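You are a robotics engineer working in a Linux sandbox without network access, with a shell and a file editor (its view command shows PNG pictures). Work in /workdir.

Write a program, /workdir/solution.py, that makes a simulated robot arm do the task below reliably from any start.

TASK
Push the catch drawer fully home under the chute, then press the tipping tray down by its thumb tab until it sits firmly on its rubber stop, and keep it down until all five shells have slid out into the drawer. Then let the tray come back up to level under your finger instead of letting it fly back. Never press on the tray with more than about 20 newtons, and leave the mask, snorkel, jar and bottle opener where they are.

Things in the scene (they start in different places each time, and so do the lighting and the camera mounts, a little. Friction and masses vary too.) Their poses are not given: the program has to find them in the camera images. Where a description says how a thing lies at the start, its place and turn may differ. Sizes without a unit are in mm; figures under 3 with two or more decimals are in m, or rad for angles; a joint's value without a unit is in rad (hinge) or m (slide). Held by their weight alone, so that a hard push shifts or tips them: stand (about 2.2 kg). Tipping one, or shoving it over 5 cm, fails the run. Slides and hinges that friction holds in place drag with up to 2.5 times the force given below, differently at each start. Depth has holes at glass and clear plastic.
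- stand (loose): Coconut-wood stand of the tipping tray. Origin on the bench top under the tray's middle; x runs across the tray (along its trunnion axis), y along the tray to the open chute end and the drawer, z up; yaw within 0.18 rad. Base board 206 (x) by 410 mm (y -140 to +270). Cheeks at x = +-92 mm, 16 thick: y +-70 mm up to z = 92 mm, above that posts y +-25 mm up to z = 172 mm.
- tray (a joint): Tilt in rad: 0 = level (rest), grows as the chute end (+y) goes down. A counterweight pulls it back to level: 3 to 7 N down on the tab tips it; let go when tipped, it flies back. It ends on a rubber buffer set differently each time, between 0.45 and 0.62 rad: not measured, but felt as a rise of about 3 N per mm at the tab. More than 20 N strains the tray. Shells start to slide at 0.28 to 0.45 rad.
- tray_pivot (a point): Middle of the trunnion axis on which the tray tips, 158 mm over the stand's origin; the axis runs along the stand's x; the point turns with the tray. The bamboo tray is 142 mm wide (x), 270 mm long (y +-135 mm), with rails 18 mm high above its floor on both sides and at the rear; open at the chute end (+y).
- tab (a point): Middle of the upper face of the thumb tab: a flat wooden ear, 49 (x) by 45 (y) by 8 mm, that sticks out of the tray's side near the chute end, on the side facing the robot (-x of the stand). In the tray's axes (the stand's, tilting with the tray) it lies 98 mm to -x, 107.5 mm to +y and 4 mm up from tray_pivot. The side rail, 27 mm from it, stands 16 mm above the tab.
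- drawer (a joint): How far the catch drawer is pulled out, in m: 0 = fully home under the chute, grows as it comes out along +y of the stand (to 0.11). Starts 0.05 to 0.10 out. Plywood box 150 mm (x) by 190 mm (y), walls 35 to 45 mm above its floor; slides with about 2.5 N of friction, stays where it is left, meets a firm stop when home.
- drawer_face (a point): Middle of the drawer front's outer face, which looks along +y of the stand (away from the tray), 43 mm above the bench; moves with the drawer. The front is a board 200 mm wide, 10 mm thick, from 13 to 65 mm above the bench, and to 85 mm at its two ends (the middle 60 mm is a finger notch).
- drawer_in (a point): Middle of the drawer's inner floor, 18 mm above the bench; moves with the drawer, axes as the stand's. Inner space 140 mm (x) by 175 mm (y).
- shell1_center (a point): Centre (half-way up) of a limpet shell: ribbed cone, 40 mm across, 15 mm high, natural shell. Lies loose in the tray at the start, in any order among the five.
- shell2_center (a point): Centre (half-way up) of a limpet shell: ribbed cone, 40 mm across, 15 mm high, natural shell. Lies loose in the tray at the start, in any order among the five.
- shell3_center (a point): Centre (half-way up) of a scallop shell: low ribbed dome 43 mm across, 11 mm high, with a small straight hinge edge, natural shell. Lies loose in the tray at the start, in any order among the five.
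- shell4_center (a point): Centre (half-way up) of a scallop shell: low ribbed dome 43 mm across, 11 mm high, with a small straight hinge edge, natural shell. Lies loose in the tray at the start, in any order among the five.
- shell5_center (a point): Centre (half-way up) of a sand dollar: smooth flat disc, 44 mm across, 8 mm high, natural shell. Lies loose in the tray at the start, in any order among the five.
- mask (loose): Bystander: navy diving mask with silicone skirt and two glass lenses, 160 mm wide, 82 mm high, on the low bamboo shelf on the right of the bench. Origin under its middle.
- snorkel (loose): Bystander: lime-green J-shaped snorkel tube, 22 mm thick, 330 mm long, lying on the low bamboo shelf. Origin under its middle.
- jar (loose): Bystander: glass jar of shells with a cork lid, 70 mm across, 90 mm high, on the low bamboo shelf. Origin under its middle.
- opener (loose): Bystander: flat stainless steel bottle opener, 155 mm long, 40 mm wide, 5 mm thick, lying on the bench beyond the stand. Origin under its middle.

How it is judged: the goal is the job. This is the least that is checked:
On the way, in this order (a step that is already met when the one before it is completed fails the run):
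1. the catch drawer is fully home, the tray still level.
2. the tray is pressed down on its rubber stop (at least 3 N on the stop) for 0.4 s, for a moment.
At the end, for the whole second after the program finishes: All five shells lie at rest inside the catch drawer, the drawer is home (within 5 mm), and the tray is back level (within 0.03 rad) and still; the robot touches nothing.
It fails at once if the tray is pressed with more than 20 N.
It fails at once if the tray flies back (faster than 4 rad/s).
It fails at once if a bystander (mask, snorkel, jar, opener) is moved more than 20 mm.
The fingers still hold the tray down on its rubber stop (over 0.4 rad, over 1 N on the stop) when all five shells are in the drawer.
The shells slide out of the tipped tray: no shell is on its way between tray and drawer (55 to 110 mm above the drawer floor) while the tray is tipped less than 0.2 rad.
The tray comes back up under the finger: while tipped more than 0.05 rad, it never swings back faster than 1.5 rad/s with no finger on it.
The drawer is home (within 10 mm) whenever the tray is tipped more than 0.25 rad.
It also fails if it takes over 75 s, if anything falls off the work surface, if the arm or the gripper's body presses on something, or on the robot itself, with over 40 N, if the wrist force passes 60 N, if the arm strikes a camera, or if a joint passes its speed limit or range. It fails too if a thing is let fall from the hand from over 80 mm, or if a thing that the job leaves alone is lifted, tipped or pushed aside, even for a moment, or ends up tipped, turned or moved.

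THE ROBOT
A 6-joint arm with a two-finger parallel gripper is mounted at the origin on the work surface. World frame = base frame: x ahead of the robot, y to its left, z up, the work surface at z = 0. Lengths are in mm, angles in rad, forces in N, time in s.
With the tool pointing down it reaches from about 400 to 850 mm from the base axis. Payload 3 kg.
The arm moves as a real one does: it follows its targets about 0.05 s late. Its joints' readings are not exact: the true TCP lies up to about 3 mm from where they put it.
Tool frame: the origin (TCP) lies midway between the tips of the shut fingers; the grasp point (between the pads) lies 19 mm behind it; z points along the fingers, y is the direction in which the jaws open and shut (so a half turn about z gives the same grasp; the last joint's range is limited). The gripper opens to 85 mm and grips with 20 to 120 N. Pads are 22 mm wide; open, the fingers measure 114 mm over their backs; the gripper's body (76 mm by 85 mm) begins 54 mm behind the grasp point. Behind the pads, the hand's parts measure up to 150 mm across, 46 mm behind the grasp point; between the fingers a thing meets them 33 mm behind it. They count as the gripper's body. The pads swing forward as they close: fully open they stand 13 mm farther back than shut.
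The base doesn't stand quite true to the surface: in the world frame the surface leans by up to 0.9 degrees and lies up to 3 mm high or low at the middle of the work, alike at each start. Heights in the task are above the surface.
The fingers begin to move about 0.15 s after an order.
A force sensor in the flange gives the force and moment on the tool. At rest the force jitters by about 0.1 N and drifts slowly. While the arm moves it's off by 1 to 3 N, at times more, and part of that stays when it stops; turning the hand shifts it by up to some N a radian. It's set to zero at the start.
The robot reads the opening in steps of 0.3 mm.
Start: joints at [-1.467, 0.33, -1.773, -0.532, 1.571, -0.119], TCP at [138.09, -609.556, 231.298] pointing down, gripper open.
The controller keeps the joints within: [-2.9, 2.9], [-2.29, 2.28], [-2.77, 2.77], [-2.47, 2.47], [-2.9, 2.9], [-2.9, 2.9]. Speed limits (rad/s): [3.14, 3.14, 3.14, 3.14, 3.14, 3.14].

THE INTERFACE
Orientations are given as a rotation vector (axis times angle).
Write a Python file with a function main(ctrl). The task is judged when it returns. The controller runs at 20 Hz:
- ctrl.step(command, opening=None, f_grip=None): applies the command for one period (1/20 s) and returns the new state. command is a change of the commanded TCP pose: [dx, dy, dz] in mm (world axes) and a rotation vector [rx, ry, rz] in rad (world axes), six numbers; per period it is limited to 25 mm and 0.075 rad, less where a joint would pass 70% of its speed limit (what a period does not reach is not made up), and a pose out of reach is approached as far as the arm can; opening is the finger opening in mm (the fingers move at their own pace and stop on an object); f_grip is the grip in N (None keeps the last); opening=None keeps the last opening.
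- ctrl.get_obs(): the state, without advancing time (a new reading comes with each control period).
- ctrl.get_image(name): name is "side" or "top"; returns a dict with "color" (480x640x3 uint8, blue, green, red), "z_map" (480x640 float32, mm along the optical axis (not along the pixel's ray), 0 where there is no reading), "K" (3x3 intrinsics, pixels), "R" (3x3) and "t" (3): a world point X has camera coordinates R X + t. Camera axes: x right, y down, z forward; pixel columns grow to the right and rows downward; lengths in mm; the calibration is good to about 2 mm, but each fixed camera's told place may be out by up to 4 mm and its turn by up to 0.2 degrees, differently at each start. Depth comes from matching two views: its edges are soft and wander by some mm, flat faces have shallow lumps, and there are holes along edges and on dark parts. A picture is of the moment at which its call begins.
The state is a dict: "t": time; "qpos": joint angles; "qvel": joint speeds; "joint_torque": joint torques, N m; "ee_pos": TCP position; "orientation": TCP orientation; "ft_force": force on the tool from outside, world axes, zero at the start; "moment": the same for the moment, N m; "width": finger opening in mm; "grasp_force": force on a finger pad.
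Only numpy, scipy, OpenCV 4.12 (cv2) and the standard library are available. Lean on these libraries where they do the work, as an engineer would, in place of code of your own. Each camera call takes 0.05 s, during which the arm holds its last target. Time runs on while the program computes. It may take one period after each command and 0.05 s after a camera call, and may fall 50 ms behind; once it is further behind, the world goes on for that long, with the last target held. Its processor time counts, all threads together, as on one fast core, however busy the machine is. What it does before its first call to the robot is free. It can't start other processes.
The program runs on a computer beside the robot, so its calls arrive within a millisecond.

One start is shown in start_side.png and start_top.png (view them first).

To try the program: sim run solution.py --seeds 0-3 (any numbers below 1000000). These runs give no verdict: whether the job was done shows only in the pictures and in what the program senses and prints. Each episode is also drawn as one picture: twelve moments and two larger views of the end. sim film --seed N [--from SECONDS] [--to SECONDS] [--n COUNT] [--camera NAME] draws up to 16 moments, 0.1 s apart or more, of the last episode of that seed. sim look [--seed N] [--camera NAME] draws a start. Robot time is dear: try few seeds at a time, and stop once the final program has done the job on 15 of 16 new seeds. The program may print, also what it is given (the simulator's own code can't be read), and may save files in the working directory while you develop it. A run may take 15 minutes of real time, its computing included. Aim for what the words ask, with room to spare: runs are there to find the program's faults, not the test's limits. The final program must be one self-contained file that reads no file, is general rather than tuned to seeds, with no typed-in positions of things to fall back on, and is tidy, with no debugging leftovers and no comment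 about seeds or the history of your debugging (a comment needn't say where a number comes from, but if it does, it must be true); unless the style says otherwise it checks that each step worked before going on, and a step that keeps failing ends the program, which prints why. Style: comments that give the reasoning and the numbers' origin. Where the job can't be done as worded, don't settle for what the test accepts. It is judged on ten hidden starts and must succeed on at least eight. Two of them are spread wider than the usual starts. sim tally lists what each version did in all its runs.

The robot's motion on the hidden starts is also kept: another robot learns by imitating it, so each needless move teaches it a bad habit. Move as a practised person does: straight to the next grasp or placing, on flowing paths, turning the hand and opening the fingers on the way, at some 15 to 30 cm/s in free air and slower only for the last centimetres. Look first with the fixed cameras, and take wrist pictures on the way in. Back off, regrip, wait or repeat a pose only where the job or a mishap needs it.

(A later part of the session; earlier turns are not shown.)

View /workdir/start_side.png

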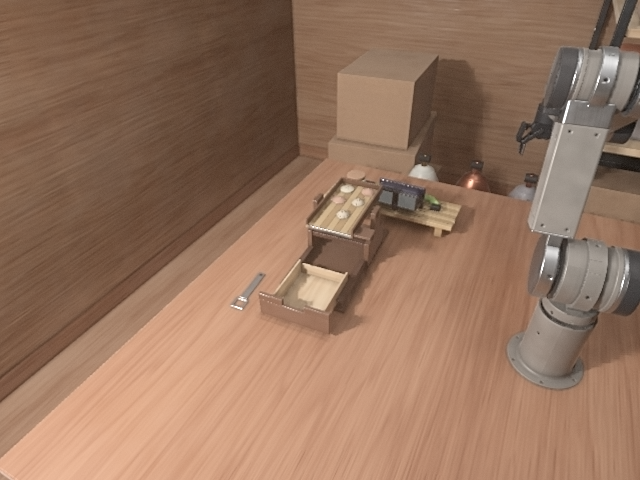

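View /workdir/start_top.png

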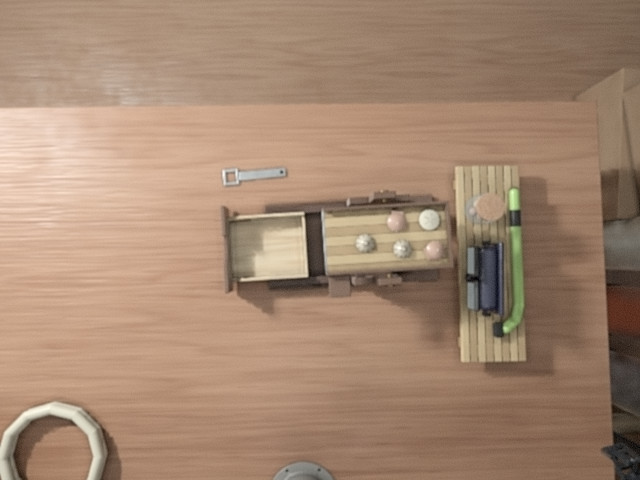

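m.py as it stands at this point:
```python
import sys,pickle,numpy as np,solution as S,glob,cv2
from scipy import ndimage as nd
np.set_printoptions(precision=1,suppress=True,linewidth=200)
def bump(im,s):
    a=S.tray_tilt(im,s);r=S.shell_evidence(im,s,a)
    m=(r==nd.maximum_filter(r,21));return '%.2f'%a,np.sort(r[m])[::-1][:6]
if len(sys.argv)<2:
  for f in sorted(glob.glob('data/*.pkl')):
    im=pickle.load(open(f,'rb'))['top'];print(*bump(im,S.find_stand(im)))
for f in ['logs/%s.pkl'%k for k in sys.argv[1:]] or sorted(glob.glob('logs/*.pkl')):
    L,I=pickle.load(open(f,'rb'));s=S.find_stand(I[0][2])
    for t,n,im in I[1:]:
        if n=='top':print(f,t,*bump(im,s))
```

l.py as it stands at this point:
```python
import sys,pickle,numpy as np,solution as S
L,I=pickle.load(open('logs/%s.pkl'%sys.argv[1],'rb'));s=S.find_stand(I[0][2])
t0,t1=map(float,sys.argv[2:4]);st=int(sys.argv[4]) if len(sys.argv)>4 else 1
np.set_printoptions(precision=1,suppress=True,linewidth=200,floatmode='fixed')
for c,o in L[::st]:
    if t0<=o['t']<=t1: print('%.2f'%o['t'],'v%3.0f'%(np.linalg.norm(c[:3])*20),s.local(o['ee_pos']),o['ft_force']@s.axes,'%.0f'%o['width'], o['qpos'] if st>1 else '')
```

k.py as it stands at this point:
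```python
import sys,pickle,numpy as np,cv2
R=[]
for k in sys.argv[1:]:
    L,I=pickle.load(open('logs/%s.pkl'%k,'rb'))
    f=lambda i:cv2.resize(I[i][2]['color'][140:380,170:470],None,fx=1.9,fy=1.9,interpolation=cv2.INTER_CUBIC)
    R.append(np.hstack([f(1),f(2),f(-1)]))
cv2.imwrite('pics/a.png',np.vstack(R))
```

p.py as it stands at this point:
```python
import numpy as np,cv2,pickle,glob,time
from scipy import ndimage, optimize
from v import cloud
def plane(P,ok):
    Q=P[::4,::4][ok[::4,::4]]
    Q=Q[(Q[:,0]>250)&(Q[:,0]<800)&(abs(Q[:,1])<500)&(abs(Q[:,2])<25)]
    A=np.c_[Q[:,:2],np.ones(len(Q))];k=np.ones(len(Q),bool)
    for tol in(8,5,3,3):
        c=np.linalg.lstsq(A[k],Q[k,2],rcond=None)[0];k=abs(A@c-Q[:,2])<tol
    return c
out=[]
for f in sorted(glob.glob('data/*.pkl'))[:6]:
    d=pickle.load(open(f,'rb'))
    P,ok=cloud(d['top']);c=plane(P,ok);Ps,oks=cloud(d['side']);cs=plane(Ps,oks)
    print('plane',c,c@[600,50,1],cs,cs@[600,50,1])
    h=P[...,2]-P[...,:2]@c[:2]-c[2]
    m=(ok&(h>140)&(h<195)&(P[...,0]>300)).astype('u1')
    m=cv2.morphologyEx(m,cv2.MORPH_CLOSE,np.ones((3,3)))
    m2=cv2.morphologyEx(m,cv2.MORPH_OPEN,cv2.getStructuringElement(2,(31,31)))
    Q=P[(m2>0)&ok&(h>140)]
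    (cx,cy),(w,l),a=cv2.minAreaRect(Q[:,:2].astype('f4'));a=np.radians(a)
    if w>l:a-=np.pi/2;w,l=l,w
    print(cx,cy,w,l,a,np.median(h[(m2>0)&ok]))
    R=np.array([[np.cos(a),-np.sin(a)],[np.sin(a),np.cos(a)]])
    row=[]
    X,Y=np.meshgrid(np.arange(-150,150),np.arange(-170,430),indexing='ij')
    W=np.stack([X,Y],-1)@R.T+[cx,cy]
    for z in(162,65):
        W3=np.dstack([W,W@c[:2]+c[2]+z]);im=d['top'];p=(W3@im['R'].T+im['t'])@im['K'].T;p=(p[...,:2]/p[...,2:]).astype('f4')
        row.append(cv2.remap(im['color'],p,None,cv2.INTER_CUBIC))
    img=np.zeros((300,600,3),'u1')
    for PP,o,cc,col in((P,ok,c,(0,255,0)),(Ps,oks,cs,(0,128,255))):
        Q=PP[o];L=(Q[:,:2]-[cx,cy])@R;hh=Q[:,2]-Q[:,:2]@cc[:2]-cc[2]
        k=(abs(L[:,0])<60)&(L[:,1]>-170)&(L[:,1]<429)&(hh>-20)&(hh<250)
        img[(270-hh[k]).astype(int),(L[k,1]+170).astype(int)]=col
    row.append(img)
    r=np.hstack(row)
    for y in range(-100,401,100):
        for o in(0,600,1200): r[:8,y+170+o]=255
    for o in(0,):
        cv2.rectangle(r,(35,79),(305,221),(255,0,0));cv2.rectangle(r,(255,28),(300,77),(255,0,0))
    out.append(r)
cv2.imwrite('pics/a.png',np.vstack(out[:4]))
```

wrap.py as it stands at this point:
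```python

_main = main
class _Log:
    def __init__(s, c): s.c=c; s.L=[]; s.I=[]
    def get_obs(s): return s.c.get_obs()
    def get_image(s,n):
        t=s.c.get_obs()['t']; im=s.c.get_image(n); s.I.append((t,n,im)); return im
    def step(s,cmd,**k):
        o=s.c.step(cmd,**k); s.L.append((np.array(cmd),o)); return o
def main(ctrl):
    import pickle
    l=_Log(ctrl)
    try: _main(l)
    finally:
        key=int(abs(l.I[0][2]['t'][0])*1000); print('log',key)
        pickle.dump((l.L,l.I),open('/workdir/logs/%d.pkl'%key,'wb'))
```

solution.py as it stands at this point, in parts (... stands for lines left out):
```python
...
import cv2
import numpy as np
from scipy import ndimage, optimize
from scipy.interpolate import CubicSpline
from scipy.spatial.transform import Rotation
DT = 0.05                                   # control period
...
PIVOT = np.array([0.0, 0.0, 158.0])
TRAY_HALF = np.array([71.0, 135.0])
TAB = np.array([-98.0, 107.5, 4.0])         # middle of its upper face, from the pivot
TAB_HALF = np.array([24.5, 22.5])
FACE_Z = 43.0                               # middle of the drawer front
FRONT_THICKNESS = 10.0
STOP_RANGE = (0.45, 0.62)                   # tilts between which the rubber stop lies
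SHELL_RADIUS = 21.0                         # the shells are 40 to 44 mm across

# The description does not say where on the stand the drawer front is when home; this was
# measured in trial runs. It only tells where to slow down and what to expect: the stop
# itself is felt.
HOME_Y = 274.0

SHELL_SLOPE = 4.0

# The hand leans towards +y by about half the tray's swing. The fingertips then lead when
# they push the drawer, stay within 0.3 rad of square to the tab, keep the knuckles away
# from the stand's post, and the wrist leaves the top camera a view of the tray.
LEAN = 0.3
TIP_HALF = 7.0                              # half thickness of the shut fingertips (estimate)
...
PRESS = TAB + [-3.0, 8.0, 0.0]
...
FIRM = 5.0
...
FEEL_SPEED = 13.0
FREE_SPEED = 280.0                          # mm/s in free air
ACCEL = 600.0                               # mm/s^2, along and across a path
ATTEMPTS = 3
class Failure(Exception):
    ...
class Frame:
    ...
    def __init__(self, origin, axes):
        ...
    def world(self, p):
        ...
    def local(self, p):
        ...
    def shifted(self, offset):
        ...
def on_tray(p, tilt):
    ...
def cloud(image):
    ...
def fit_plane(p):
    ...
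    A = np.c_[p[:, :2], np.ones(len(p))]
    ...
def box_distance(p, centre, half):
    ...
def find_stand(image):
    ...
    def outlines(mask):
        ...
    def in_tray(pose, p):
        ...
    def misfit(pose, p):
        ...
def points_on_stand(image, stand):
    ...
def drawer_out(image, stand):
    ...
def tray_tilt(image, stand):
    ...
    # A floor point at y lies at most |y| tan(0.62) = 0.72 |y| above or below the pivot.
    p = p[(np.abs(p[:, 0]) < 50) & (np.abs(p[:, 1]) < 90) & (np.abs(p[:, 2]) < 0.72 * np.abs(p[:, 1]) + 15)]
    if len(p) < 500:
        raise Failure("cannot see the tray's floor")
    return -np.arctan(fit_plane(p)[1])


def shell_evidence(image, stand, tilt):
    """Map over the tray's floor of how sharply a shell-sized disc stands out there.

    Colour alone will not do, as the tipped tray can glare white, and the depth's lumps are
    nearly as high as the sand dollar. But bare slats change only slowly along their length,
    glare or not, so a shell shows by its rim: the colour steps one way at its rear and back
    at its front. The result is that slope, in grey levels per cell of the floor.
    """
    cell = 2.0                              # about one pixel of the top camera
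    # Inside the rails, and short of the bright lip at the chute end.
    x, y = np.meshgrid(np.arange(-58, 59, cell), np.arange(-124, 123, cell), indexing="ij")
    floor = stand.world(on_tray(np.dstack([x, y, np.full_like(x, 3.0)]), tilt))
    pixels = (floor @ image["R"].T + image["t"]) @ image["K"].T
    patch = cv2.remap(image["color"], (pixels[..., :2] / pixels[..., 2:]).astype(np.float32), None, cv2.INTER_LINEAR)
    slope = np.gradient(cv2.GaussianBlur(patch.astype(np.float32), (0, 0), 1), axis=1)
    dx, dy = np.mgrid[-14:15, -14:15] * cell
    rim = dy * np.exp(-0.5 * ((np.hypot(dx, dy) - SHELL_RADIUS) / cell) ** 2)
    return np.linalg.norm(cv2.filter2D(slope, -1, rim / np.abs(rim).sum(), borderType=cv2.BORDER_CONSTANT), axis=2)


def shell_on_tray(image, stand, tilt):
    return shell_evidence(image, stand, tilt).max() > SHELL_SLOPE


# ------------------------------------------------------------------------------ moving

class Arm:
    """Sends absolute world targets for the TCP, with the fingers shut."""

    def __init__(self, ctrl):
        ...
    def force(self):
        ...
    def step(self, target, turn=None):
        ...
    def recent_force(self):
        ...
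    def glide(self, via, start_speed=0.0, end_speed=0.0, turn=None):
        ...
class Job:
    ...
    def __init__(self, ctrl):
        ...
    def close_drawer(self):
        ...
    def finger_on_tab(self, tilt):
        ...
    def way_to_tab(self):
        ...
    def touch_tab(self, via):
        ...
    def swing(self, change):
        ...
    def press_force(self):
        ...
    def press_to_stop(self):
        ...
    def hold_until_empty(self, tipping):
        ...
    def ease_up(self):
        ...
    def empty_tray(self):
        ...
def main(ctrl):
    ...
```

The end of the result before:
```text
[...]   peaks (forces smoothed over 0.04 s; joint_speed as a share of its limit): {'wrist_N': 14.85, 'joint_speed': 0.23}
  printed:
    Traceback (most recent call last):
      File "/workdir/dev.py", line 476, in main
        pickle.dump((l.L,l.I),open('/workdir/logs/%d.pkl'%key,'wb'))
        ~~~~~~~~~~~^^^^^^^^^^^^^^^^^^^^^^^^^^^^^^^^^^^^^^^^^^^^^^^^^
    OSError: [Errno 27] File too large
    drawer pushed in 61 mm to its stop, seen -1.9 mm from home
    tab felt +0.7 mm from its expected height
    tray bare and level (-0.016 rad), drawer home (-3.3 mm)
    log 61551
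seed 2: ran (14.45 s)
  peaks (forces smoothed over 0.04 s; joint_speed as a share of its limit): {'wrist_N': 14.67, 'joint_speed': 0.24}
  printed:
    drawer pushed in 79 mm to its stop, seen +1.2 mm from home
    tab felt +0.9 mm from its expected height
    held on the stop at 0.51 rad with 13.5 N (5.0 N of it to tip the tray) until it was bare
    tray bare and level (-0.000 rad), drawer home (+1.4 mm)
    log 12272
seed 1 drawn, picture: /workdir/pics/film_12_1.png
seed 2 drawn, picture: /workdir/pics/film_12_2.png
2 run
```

```bash
cd /workdir; rm logs/61551.pkl; sed -i "s/pickle.dump((l.L,l.I)/pickle.dump((l.L,l.I[:12]+l.I[12:][-1:])/" wrap.py; cat > m2.py <<'E'
import sys,pickle,numpy as np,solution as S,glob,cv2
def patch(im,s,X=(-70,71),Y=(-140,141)):
    a=S.tray_tilt(im,s)
    x, y = np.meshgrid(np.arange(*X, 2.0), np.arange(*Y, 2.0), indexing="ij")
    fl=s.world(S.on_tray(np.dstack([x,y,0*x+3]),a));px=(fl@im['R'].T+im['t'])@im['K'].T;px=(px[...,:2]/px[...,2:]).astype('f4')
    return cv2.remap(im['color'],px,None,1)
if __name__=='__main__':
  out=[]
  for f,ii in(('logs/12272',(0,2,4,6,8,-1)),('old/12272',(2,)),('logs/46690',(0,2)),('logs/49860',(0,2)),('logs/32277',(2,))):
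    L,I=pickle.load(open(f+'.pkl','rb'));s=S.find_stand(I[0][2])
    for i in ii:
        c=patch(I[i][2],s);g=np.linalg.norm(np.gradient(cv2.GaussianBlur(c.astype('f4'),(0,0),1),axis=1),axis=2)
        out.append(cv2.resize(np.hstack([c,cv2.applyColorMap(np.clip(g*12,0,255).astype('u1'),cv2.COLORMAP_TURBO)]),None,fx=3,fy=3))
  cv2.imwrite('pics/a.png',np.hstack([np.vstack(out[:6]),np.vstack(out[6:])]))
E
python3 m2.py
```

View /workdir/pics/a.png

View /workdir/pics/film_12_1.png

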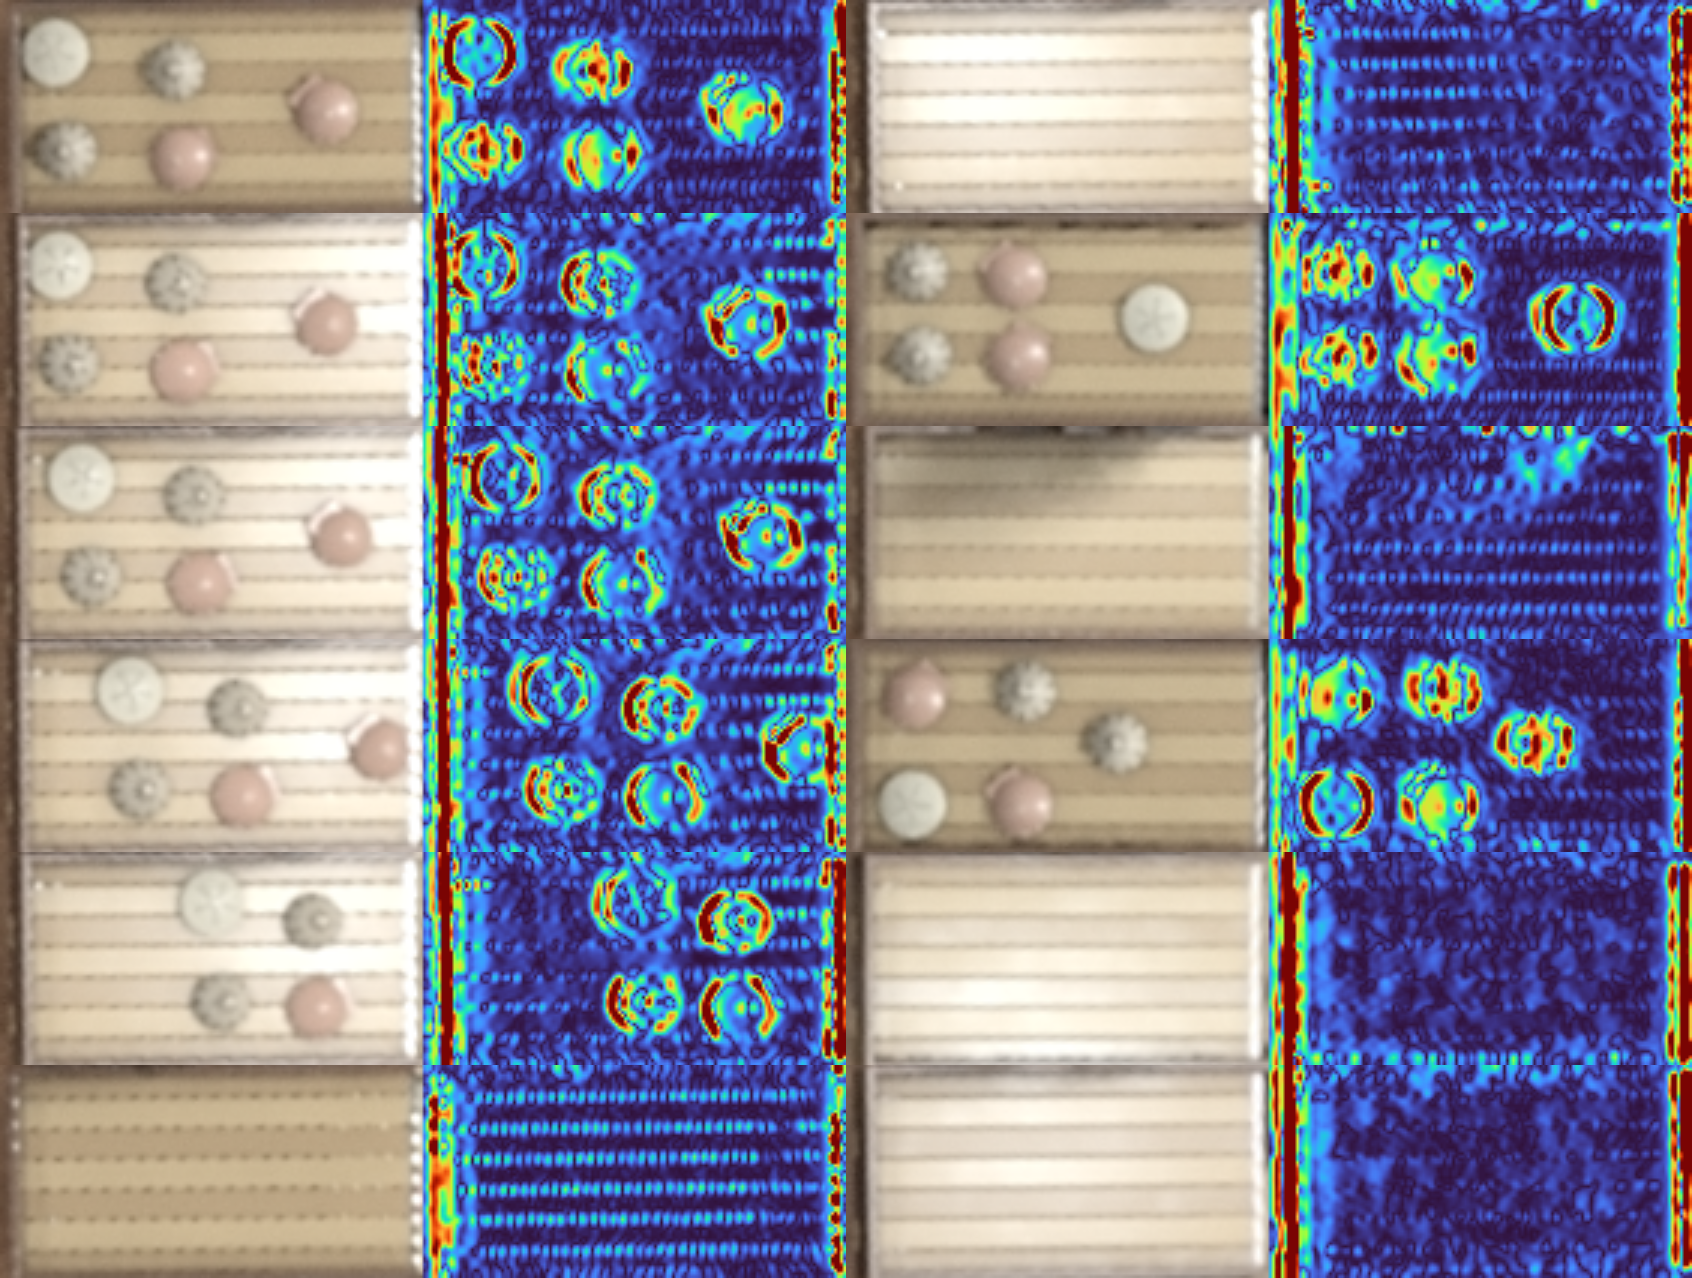

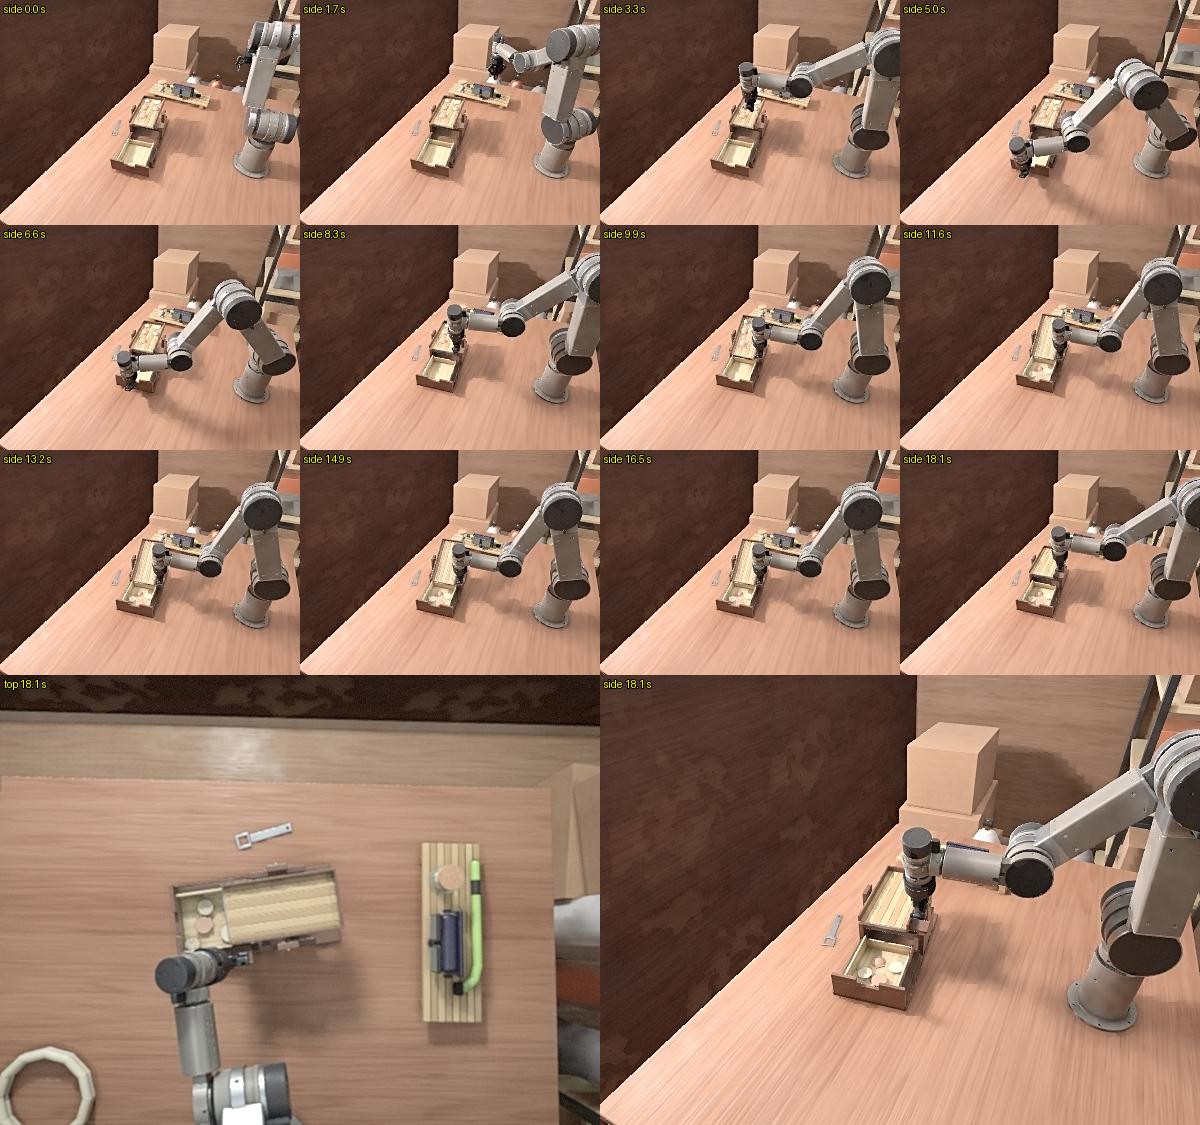

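```bash
cd /workdir; python3 - <<'E'
s=open('solution.py').read()
a=s.index('def shell_evidence');b=s.index('def shell_on_tray')
s=s[:a]+'''def shell_evidence(image, stand, tilt):
    """Map over the tray's floor of how much the hue changes along the slats.

    Colour itself will not do, as the tipped tray can glare white, and the depth's lumps are
    nearly as high as the sand dollar. But along a bare slat the hue changes only slowly,
    glare and shadows included, while it steps at a shell's rim.
    """
    cell = 2.0                              # about one pixel of the top camera
    # Clear of the rails and the chute's bright lip; any shell still reaches well into this.
    x, y = np.meshgrid(np.arange(-52, 53, cell), np.arange(-114, 117, cell), indexing="ij")
    floor = stand.world(on_tray(np.dstack([x, y, np.full_like(x, 3.0)]), tilt))
    projected = (floor @ image["R"].T + image["t"]) @ image["K"].T
    pixels = (projected[..., :2] / projected[..., 2:]).astype(np.float32)
    patch = cv2.remap(image["color"], pixels, None, cv2.INTER_LINEAR).astype(np.float32)
    patch = cv2.GaussianBlur(patch, (0, 0), 1.5)
    hue = patch / (patch.mean(axis=2, keepdims=True) + 1)
    change = 100 * np.linalg.norm(np.gradient(hue, axis=1), axis=2)
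    # Leave out what the hand hides: readings far nearer than any shell, and a rim round them.
    depth = cv2.remap(image["z_map"], pixels, None, cv2.INTER_NEAREST)
    hidden = (depth > 0) & (depth < projected[..., 2] - 40)
    change[ndimage.binary_dilation(hidden, iterations=8)] = 0
    return ndimage.uniform_filter(change, int(SHELL_SIZE / cell), mode="constant")


'''+s[b:]
s=s.replace('SHELL_RADIUS = 21.0                         # the shells are 40 to 44 mm across','SHELL_SIZE = 42.0                           # the shells are 40 to 44 mm across')
open('solution.py','w').write(s)
E
sed -i 's/precision=1/precision=2/' m.py; python3 m.py; cp old/12272.pkl logs/o.pkl; python3 m.py o; rm logs/o.pkl
```

```text
-0.01 [0.93 0.91 0.89 0.77 0.76 0.7 ]
-0.00 [0.96 0.95 0.77 0.72 0.68 0.6 ]
-0.01 [0.85 0.78 0.69 0.66 0.54]
0.00 [0.99 0.91 0.76 0.66 0.64]
0.00 [0.94 0.8  0.79 0.79 0.62 0.59]
-0.01 [0.94 0.83 0.71 0.67 0.59]
logs/12272.pkl 6.4 -0.01 [0.96 0.88 0.75 0.65 0.64]
logs/12272.pkl 9.4 0.41 [0.8  0.58 0.5  0.47 0.28]
logs/12272.pkl 9.5 0.42 [0.82 0.58 0.52 0.48 0.38]
logs/12272.pkl 9.6 0.43 [0.84 0.6  0.51 0.51]
logs/12272.pkl 9.7 0.43 [0.77 0.54 0.52 0.45]
logs/12272.pkl 9.8 0.43 [0.67 0.59 0.43 0.42 0.37 0.32]
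logs/12272.pkl 9.9 0.43 [0.69 0.33 0.26]
logs/12272.pkl 10.0 0.41 [0.71 0.36 0.25 0.24 0.18]
logs/12272.pkl 10.75 0.51 [0.22 0.18 0.15]
logs/12272.pkl 10.95 0.51 [0.21 0.18 0.15]
logs/12272.pkl 11.15 0.51 [0.22 0.18 0.15]
logs/12272.pkl 11.35 0.51 [0.21 0.18 0.15]
logs/12272.pkl 13.1 -0.00 [0.14 0.1  0.1  0.09 0.09 0.09]
logs/32277.pkl 5.9 0.01 [0.92 0.79 0.79 0.77 0.62 0.58]
logs/32277.pkl 9.9 0.55 [0.14 0.13 0.08]
logs/32277.pkl 10.25 0.55 [0.14 0.13]
logs/32277.pkl 10.6 0.56 [0.14 0.13 0.13]
logs/32277.pkl 10.95 0.55 [0.14 0.13]
logs/32277.pkl 12.6 0.01 [0.08 0.07 0.06 0.05 0.05 0.05]
logs/46690.pkl 7.6 -0.00 [0.91 0.89 0.86 0.76 0.75 0.7 ]
logs/46690.pkl 12.2 0.48 [0.13 0.11 0.1  0.09 0.06 0.06]
logs/46690.pkl 12.5 0.50 [0.14 0.08 0.07 0.06 0.06 0.06]
logs/46690.pkl 12.8 0.49 [0.13 0.09 0.07 0.06 0.06]
logs/46690.pkl 13.1 0.49 [0.14 0.1  0.09 0.07 0.06 0.06]
logs/46690.pkl 13.4 0.49 [0.14 0.09 0.07 0.06 0.06 0.06]
logs/46690.pkl 15.4 -0.01 [0.09 0.06 0.05 0.05 0.05 0.04]
logs/49860.pkl 6.0333 0.01 [0.95 0.92 0.77 0.71 0.68 0.6 ]
logs/49860.pkl 9.9333 0.52 [0.16 0.14 0.12 0.11 0.1 ]
logs/49860.pkl 10.2833 0.53 [0.16 0.14 0.12 0.1  0.1 ]
logs/49860.pkl 10.6333 0.53 [0.16 0.14 0.12 0.1 ]
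logs/49860.pkl 10.9833 0.52 [0.16 0.14 0.12 0.11 0.1 ]
logs/49860.pkl 12.5833 -0.02 [0.06 0.05 0.05 0.05 0.05 0.05]
logs/o.pkl 6.15 -0.00 [0.97 0.89 0.74 0.65 0.64]
logs/o.pkl 10.0 0.50 [0.22 0.19 0.15]
logs/o.pkl 10.35 0.50 [0.22 0.18 0.15]
logs/o.pkl 10.7 0.50 [0.22 0.18 0.15]
logs/o.pkl 11.05 0.51 [0.21 0.18 0.14]
logs/o.pkl 12.65 -0.00 [0.15 0.1  0.09 0.09]
```

```bash
cd /workdir; python3 - <<'E'
s=open('solution.py').read()
s=s.replace('SHELL_SLOPE = 4.0','''# Between what shell_evidence() gave in trial pictures for bare slats (up to 0.22, in glare)
# and for shells (over 0.5 on the level tray, mostly over 0.4 in glare).
SHELL_THRESHOLD = 0.3''').replace('SHELL_SLOPE','SHELL_THRESHOLD')
open('solution.py','w').write(s)
E
cat solution.py wrap.py > dev.py; sim run dev.py --seeds 5-8
```

```text
seed 5: ran (14.5 s)
  peaks (forces smoothed over 0.04 s; joint_speed as a share of its limit): {'wrist_N': 13.45, 'joint_speed': 0.24}
  printed:
    drawer pushed in 50 mm to its stop, seen -3.2 mm from home
    tab felt -1.7 mm from its expected height
    held on the stop at 0.56 rad with 12.5 N (5.4 N of it to tip the tray) until it was bare
    tray bare and level (-0.001 rad), drawer home (-3.2 mm)
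    log 45124
seed 6: ran (13.1 s)
  peaks (forces smoothed over 0.04 s; joint_speed as a share of its limit): {'wrist_N': 13.9, 'joint_speed': 0.26}
  printed:
    drawer pushed in 63 mm to its stop, seen -0.6 mm from home
    tab felt +1.0 mm from its expected height
    held on the stop at 0.50 rad with 12.0 N (4.6 N of it to tip the tray) until it was bare
    tray bare and level (-0.007 rad), drawer home (+0.8 mm)
    log 60788
seed 7: ran (13.65 s)
  peaks (forces smoothed over 0.04 s; joint_speed as a share of its limit): {'wrist_N': 11.21, 'joint_speed': 0.23}
  printed:
    drawer pushed in 64 mm to its stop, seen -1.0 mm from home
    tab felt +3.8 mm from its expected height
    held on the stop at 0.49 rad with 11.0 N (5.7 N of it to tip the tray) until it was bare
    tray bare and level (-0.002 rad), drawer home (-0.5 mm)
    log 36644
seed 8: ran (14.45 s)
  peaks (forces smoothed over 0.04 s; joint_speed as a share of its limit): {'wrist_N': 13.62, 'joint_speed': 0.24}
  printed:
    drawer pushed in 95 mm to its stop, seen -0.6 mm from home
    tab felt +4.9 mm from its expected height
    held on the stop at 0.55 rad with 12.9 N (4.7 N of it to tip the tray) until it was bare
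    tray bare and level (-0.012 rad), drawer home (+0.9 mm)
    log 48472
seed 5 drawn, picture: /workdir/pics/film_16_5.png
seed 6 drawn, picture: /workdir/pics/film_16_6.png
seed 7 drawn, picture: /workdir/pics/film_16_7.png
seed 8 drawn, picture: /workdir/pics/film_16_8.png
4 run
```

```bash
cd /workdir; python3 l.py 36644 5.3 13 | awk 'NR<32 || NR>58'; python3 m.py 45124 60788 36644 48472; python3 k.py 45124 60788 36644 48472
```

View /workdir/pics/a.png

```text
5.30 v 63 [ -1.3 336.7  41.1] [-3.3  3.8 -3.2] -0 
5.35 v 72 [ -1.2 333.6  41.6] [-2.8  3.6 -3.0] -0 
5.40 v 83 [ -1.0 329.9  42.0] [-2.1  4.6 -3.4] -0 
5.45 v 95 [ -0.9 325.6  42.4] [-2.7  5.5 -2.9] -0 
5.50 v110 [ -0.7 320.4  42.6] [-3.9  4.9 -2.8] -0 
5.55 v110 [ -0.5 314.8  42.9] [-4.3  4.6 -2.6] -0 
5.60 v109 [ -0.3 309.1  43.0] [-3.5  4.0 -3.5] -0 
5.65 v 87 [ -0.2 303.7  43.2] [-3.3  3.0 -2.3] -0 
5.70 v 70 [ -0.0 299.2  43.3] [-2.9  3.7 -2.8] -0 
5.75 v 56 [  0.0 295.7  43.4] [-3.7  4.1 -1.4] -0 
5.80 v 45 [  0.1 293.0  43.5] [-3.6  4.1 -2.7] -0 
5.85 v 36 [  0.1 290.8  43.5] [-3.8  4.1 -2.3] -0 
5.90 v 28 [  0.1 289.1  43.5] [-2.7  4.0 -2.1] -0 
5.95 v 23 [  0.1 287.8  43.5] [-3.8  3.4 -2.7] -0 
6.00 v 18 [  0.1 286.7  43.6] [-2.6  3.8 -2.6] -0 
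6.05 v 15 [  0.1 285.9  43.6] [-2.7  3.8 -2.5] -0 
6.10 v 12 [  0.1 285.2  43.6] [-3.0  3.5 -2.0] -0 
6.15 v 12 [  0.1 284.6  43.6] [-2.4  4.5 -2.7] -0 
6.20 v 12 [  0.0 284.1  43.6] [-2.6  4.8 -2.7] -0 
6.25 v 12 [  0.0 283.5  43.6] [-2.6  4.4 -2.5] -0 
6.30 v 12 [  0.0 282.9  43.6] [-3.1  4.0 -2.0] -0 
6.35 v 12 [  0.0 282.4  43.6] [-2.0  7.8 -2.6] -0 
6.45 v 15 [ -0.0 282.3  43.7] [-0.9 10.9 -5.1] -0 
6.50 v 44 [ -0.0 282.3  43.7] [-0.7 10.7 -4.9] -0 
6.55 v 70 [  0.1 282.3  43.7] [-4.6  9.0 -6.6] -0 
6.60 v 67 [  1.2 283.4  45.1] [-1.6  0.2  0.9] -0 
6.65 v 86 [  1.4 285.0  46.0] [-0.2  0.9 -0.6] -0 
6.70 v116 [  0.6 287.4  48.3] [-2.5  0.7 -2.4] -0 
6.75 v145 [ -0.2 290.1  53.6] [-2.4 -0.2 -1.8] -0 
6.80 v175 [ -1.2 292.4  61.0] [-1.9  0.2 -0.9] -0 
6.85 v200 [ -2.5 294.1  70.2] [-1.9 -0.2 -1.9] -0 
8.25 v 25 [-100.1  118.2  177.2] [-2.3  0.4 -0.8] 0 
8.30 v 25 [-100.3  117.9  175.2] [-2.0  0.1 -0.1] 0 
8.35 v 25 [-100.4  117.7  173.4] [-0.5  0.8 -0.6] 0 
8.40 v 25 [-100.6  117.5  171.7] [-2.4  1.2 -0.4] 0 
8.45 v 25 [-100.6  117.3  170.0] [-1.9  1.1 -0.5] 0 
8.50 v 25 [-100.7  117.2  168.5] [-2.3  0.6 -0.1] 0 
8.55 v 25 [-100.6  117.1  167.2] [-3.6  1.6  6.3] -0 
8.60 v 25 [-100.6  117.2  166.0] [-4.6  0.9  5.4] -0 
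8.65 v 54 [-100.6  117.2  164.4] [-4.9  1.2  5.6] -0 
8.70 v 73 [-100.6  117.2  161.6] [-4.7  0.9  5.1] -0 
8.75 v 98 [-100.6  117.2  157.8] [-5.3 -0.4  5.7] -0 
8.80 v110 [-100.6  116.9  152.9] [-5.5  0.2  5.0] -0 
8.85 v110 [-100.7  116.2  147.4] [-4.0  1.7  4.5] -0 
8.90 v110 [-100.7  115.4  141.9] [-4.7  1.1  4.8] -0 
8.95 v108 [-100.7  114.3  136.4] [-4.6  1.8  5.6] -0 
9.00 v 92 [-100.8  113.0  131.3] [-3.7  2.8  4.1] -0 
9.05 v 74 [-100.8  111.7  127.0] [-3.7  2.6  3.7] -0 
9.10 v 55 [-100.8  110.6  123.5] [-3.2  2.5  3.1] -0 
9.15 v 29 [-100.8  109.6  121.0] [-2.8  2.7  4.0] -0 
9.20 v 15 [-100.8  109.1  119.5] [-2.8  3.1  4.3] -0 
9.25 v 12 [-100.8  108.8  118.8] [-3.4  3.3  4.1] -0 
9.30 v 12 [-100.8  108.6  118.3] [-3.7  3.1  4.6] -0 
9.35 v 12 [-100.8  108.3  117.7] [-3.3  3.3  4.1] -0 
9.40 v 12 [-100.8  108.1  117.1] [-3.3  3.6  4.0] -0 
9.45 v 12 [-100.8  107.8  116.6] [-3.5  3.8  4.5] -0 
9.50 v 12 [-100.9  107.5  116.0] [-3.1  4.0  4.8] -0 
9.55 v 12 [-100.9  107.3  115.4] [-2.4  4.9  4.3] -0 
9.60 v 12 [-100.9  107.0  114.8] [-2.3  5.5  4.7] -0 
9.65 v 12 [-100.9  106.8  114.2] [-2.1  4.4  4.6] -0 
9.70 v 12 [-100.9  106.5  113.6] [-1.4  3.9  4.4] -0 
9.75 v 12 [-100.9  106.2  113.0] [-1.8  4.2  3.9] -0 
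9.80 v 12 [-100.9  105.9  112.5] [-1.5  3.9  3.6] -0 
9.85 v 12 [-100.9  105.7  111.9] [-1.4  3.3  4.2] -0 
9.90 v 12 [-100.9  105.3  111.4] [-1.7  4.1  4.4] -0 
9.95 v 12 [-100.9  105.1  110.9] [-3.0  5.9  8.5] -0 
10.00 v  0 [-100.7  105.0  110.7] [-4.9  6.8 10.2] -0 
10.10 v  0 [-100.6  105.0  110.7] [-2.2  6.6  9.3] -0 
10.15 v  0 [-100.6  105.0  110.7] [-2.2  6.4  9.1] -0 
10.20 v  0 [-100.6  105.0  110.7] [-2.2  6.4  9.2] -0 
10.30 v  0 [-100.6  105.0  110.7] [-2.0  6.4  9.3] -0 
10.35 v  0 [-100.6  105.0  110.7] [-2.2  6.8  9.2] -0 
10.40 v  0 [-100.6  105.0  110.7] [-2.1  6.3  9.3] -0 
10.50 v  0 [-100.6  105.0  110.7] [-2.2  6.5  9.1] -0 
10.55 v  0 [-100.6  105.0  110.7] [-2.1  6.4  9.2] -0 
10.60 v  0 [-100.6  105.0  110.7] [-2.0  6.6  9.0] -0 
10.70 v  0 [-100.6  105.0  110.7] [-2.0  6.6  8.9] -0 
10.75 v  0 [-100.6  105.0  110.7] [-2.1  6.7  9.1] -0 
10.80 v  0 [-100.6  105.0  110.7] [-2.3  6.5  9.0] -0 
10.85 v 11 [-100.6  105.0  110.7] [-2.1  6.9  9.1] -0 
10.90 v 22 [-100.6  105.0  110.7] [-1.9  6.8  9.3] -0 
10.95 v 33 [-100.6  105.0  110.7] [-2.1  6.6  9.1] -0 
11.00 v 43 [-101.2  104.9  110.8] [4.6 8.5 7.4] -0 
11.05 v 54 [-102.4  104.6  111.2] [2.5 7.0 4.5] -0 
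11.10 v 65 [-103.7  104.4  112.3] [-0.4  4.8  0.5] -0 
11.15 v 76 [-104.0  104.7  114.8] [-2.2  4.9  0.5] -0 
11.20 v 76 [-103.7  106.1  118.9] [-5.2  4.8  2.5] -0 
11.25 v 76 [-103.1  107.7  123.6] [-6.1  2.6  3.4] -0 
11.30 v 85 [-102.5  109.3  128.4] [-5.5  2.5  3.8] -0 
11.35 v 86 [-102.2  110.7  133.0] [-4.8  2.1  3.4] -0 
11.40 v 86 [-102.2  111.7  137.3] [-4.8  2.4  2.4] -0 
11.45 v 86 [-102.1  112.5  141.6] [-4.8  3.4  2.8] 0 
11.50 v 86 [-102.1  113.2  145.8] [-3.5  3.7  2.5] 0 
11.55 v 77 [-102.0  113.6  150.1] [-5.1  3.1  3.3] 0 
11.60 v 65 [-101.9  114.1  154.1] [-4.5  2.1  3.7] 0 
11.65 v 55 [-101.7  114.4  157.7] [-4.7  1.1  3.5] -0 
11.70 v 47 [-101.5  114.8  161.0] [-4.3 -0.8  3.9] -0 
11.75 v 40 [-101.3  115.0  163.8] [-3.8 -1.8  4.0] -0 
11.80 v 37 [-101.1  115.3  166.2] [-3.7 -2.1  3.0] -0 
11.85 v 37 [-101.1  115.4  168.2] [-2.1  1.2 -1.5] -0 
11.90 v 37 [-101.2  115.7  170.0] [-2.6  2.1 -1.1] -0 
11.95 v 43 [-101.2  115.8  172.0] [-1.8  0.8 -1.4] -0 
12.00 v 67 [-101.2  116.0  174.4] [-2.1  1.0 -1.7] -0 
12.05 v 91 [-101.2  116.1  177.9] [-2.8  1.3 -1.3] -0 
12.10 v105 [-101.2  116.3  182.6] [-1.4  1.2 -1.7] -0 
12.15 v 84 [-101.0  116.4  187.8] [-2.3  0.7 -0.4] 0 
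12.20 v 60 [-100.9  116.5  192.2] [-1.5  1.1 -0.8] 0 
12.25 v 36 [-100.8  116.6  195.3] [-1.2  1.1  0.1] 0 
12.30 v 12 [-100.8  116.6  197.0] [-1.9  0.9 -0.3] 0 
logs/45124.pkl 6.35 -0.00 [0.94 0.83 0.7  0.66 0.58]
logs/45124.pkl 10.75 0.55 [0.1  0.09 0.07 0.07 0.07 0.06]
logs/45124.pkl 10.95 0.55 [0.1  0.07 0.06 0.06 0.05]
logs/45124.pkl 11.15 0.55 [0.1  0.09 0.07 0.06 0.06 0.06]
logs/45124.pkl 11.35 0.56 [0.09 0.09 0.07 0.07 0.07 0.06]
logs/45124.pkl 13.15 -0.00 [0.06 0.06 0.06 0.06 0.06 0.05]
logs/60788.pkl 5.5 -0.00 [0.68 0.63 0.6  0.56 0.53 0.48]
logs/60788.pkl 9.4 0.50 [0.14 0.14 0.12]
logs/60788.pkl 9.6 0.50 [0.15 0.15 0.12 0.12]
logs/60788.pkl 9.8 0.50 [0.14 0.14 0.12]
logs/60788.pkl 10.0 0.50 [0.15 0.14 0.13 0.12]
logs/60788.pkl 11.75 -0.01 [0.09 0.08 0.08 0.08 0.08 0.08]
logs/36644.pkl 6.35 -0.01 [0.9  0.85 0.77 0.67 0.59]
logs/36644.pkl 10.0 0.50 [0.11 0.1  0.09 0.07]
logs/36644.pkl 10.2 0.50 [0.11 0.1  0.09 0.07 0.07]
logs/36644.pkl 10.4 0.49 [0.12 0.1  0.09 0.07 0.07 0.07]
logs/36644.pkl 10.6 0.49 [0.11 0.11 0.09 0.08 0.07]
logs/36644.pkl 12.3 -0.00 [0.07 0.06 0.06 0.06 0.06]
logs/48472.pkl 6.55 0.01 [0.93 0.82 0.78 0.6  0.59]
logs/48472.pkl 10.7 0.55 [0.27 0.27 0.19]
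logs/48472.pkl 10.9 0.55 [0.27 0.27 0.19]
logs/48472.pkl 11.1 0.54 [0.27 0.27 0.19]
logs/48472.pkl 11.3 0.55 [0.25 0.24 0.15]
logs/48472.pkl 13.1 -0.01 [0.09 0.09 0.08 0.08 0.08 0.08]
```

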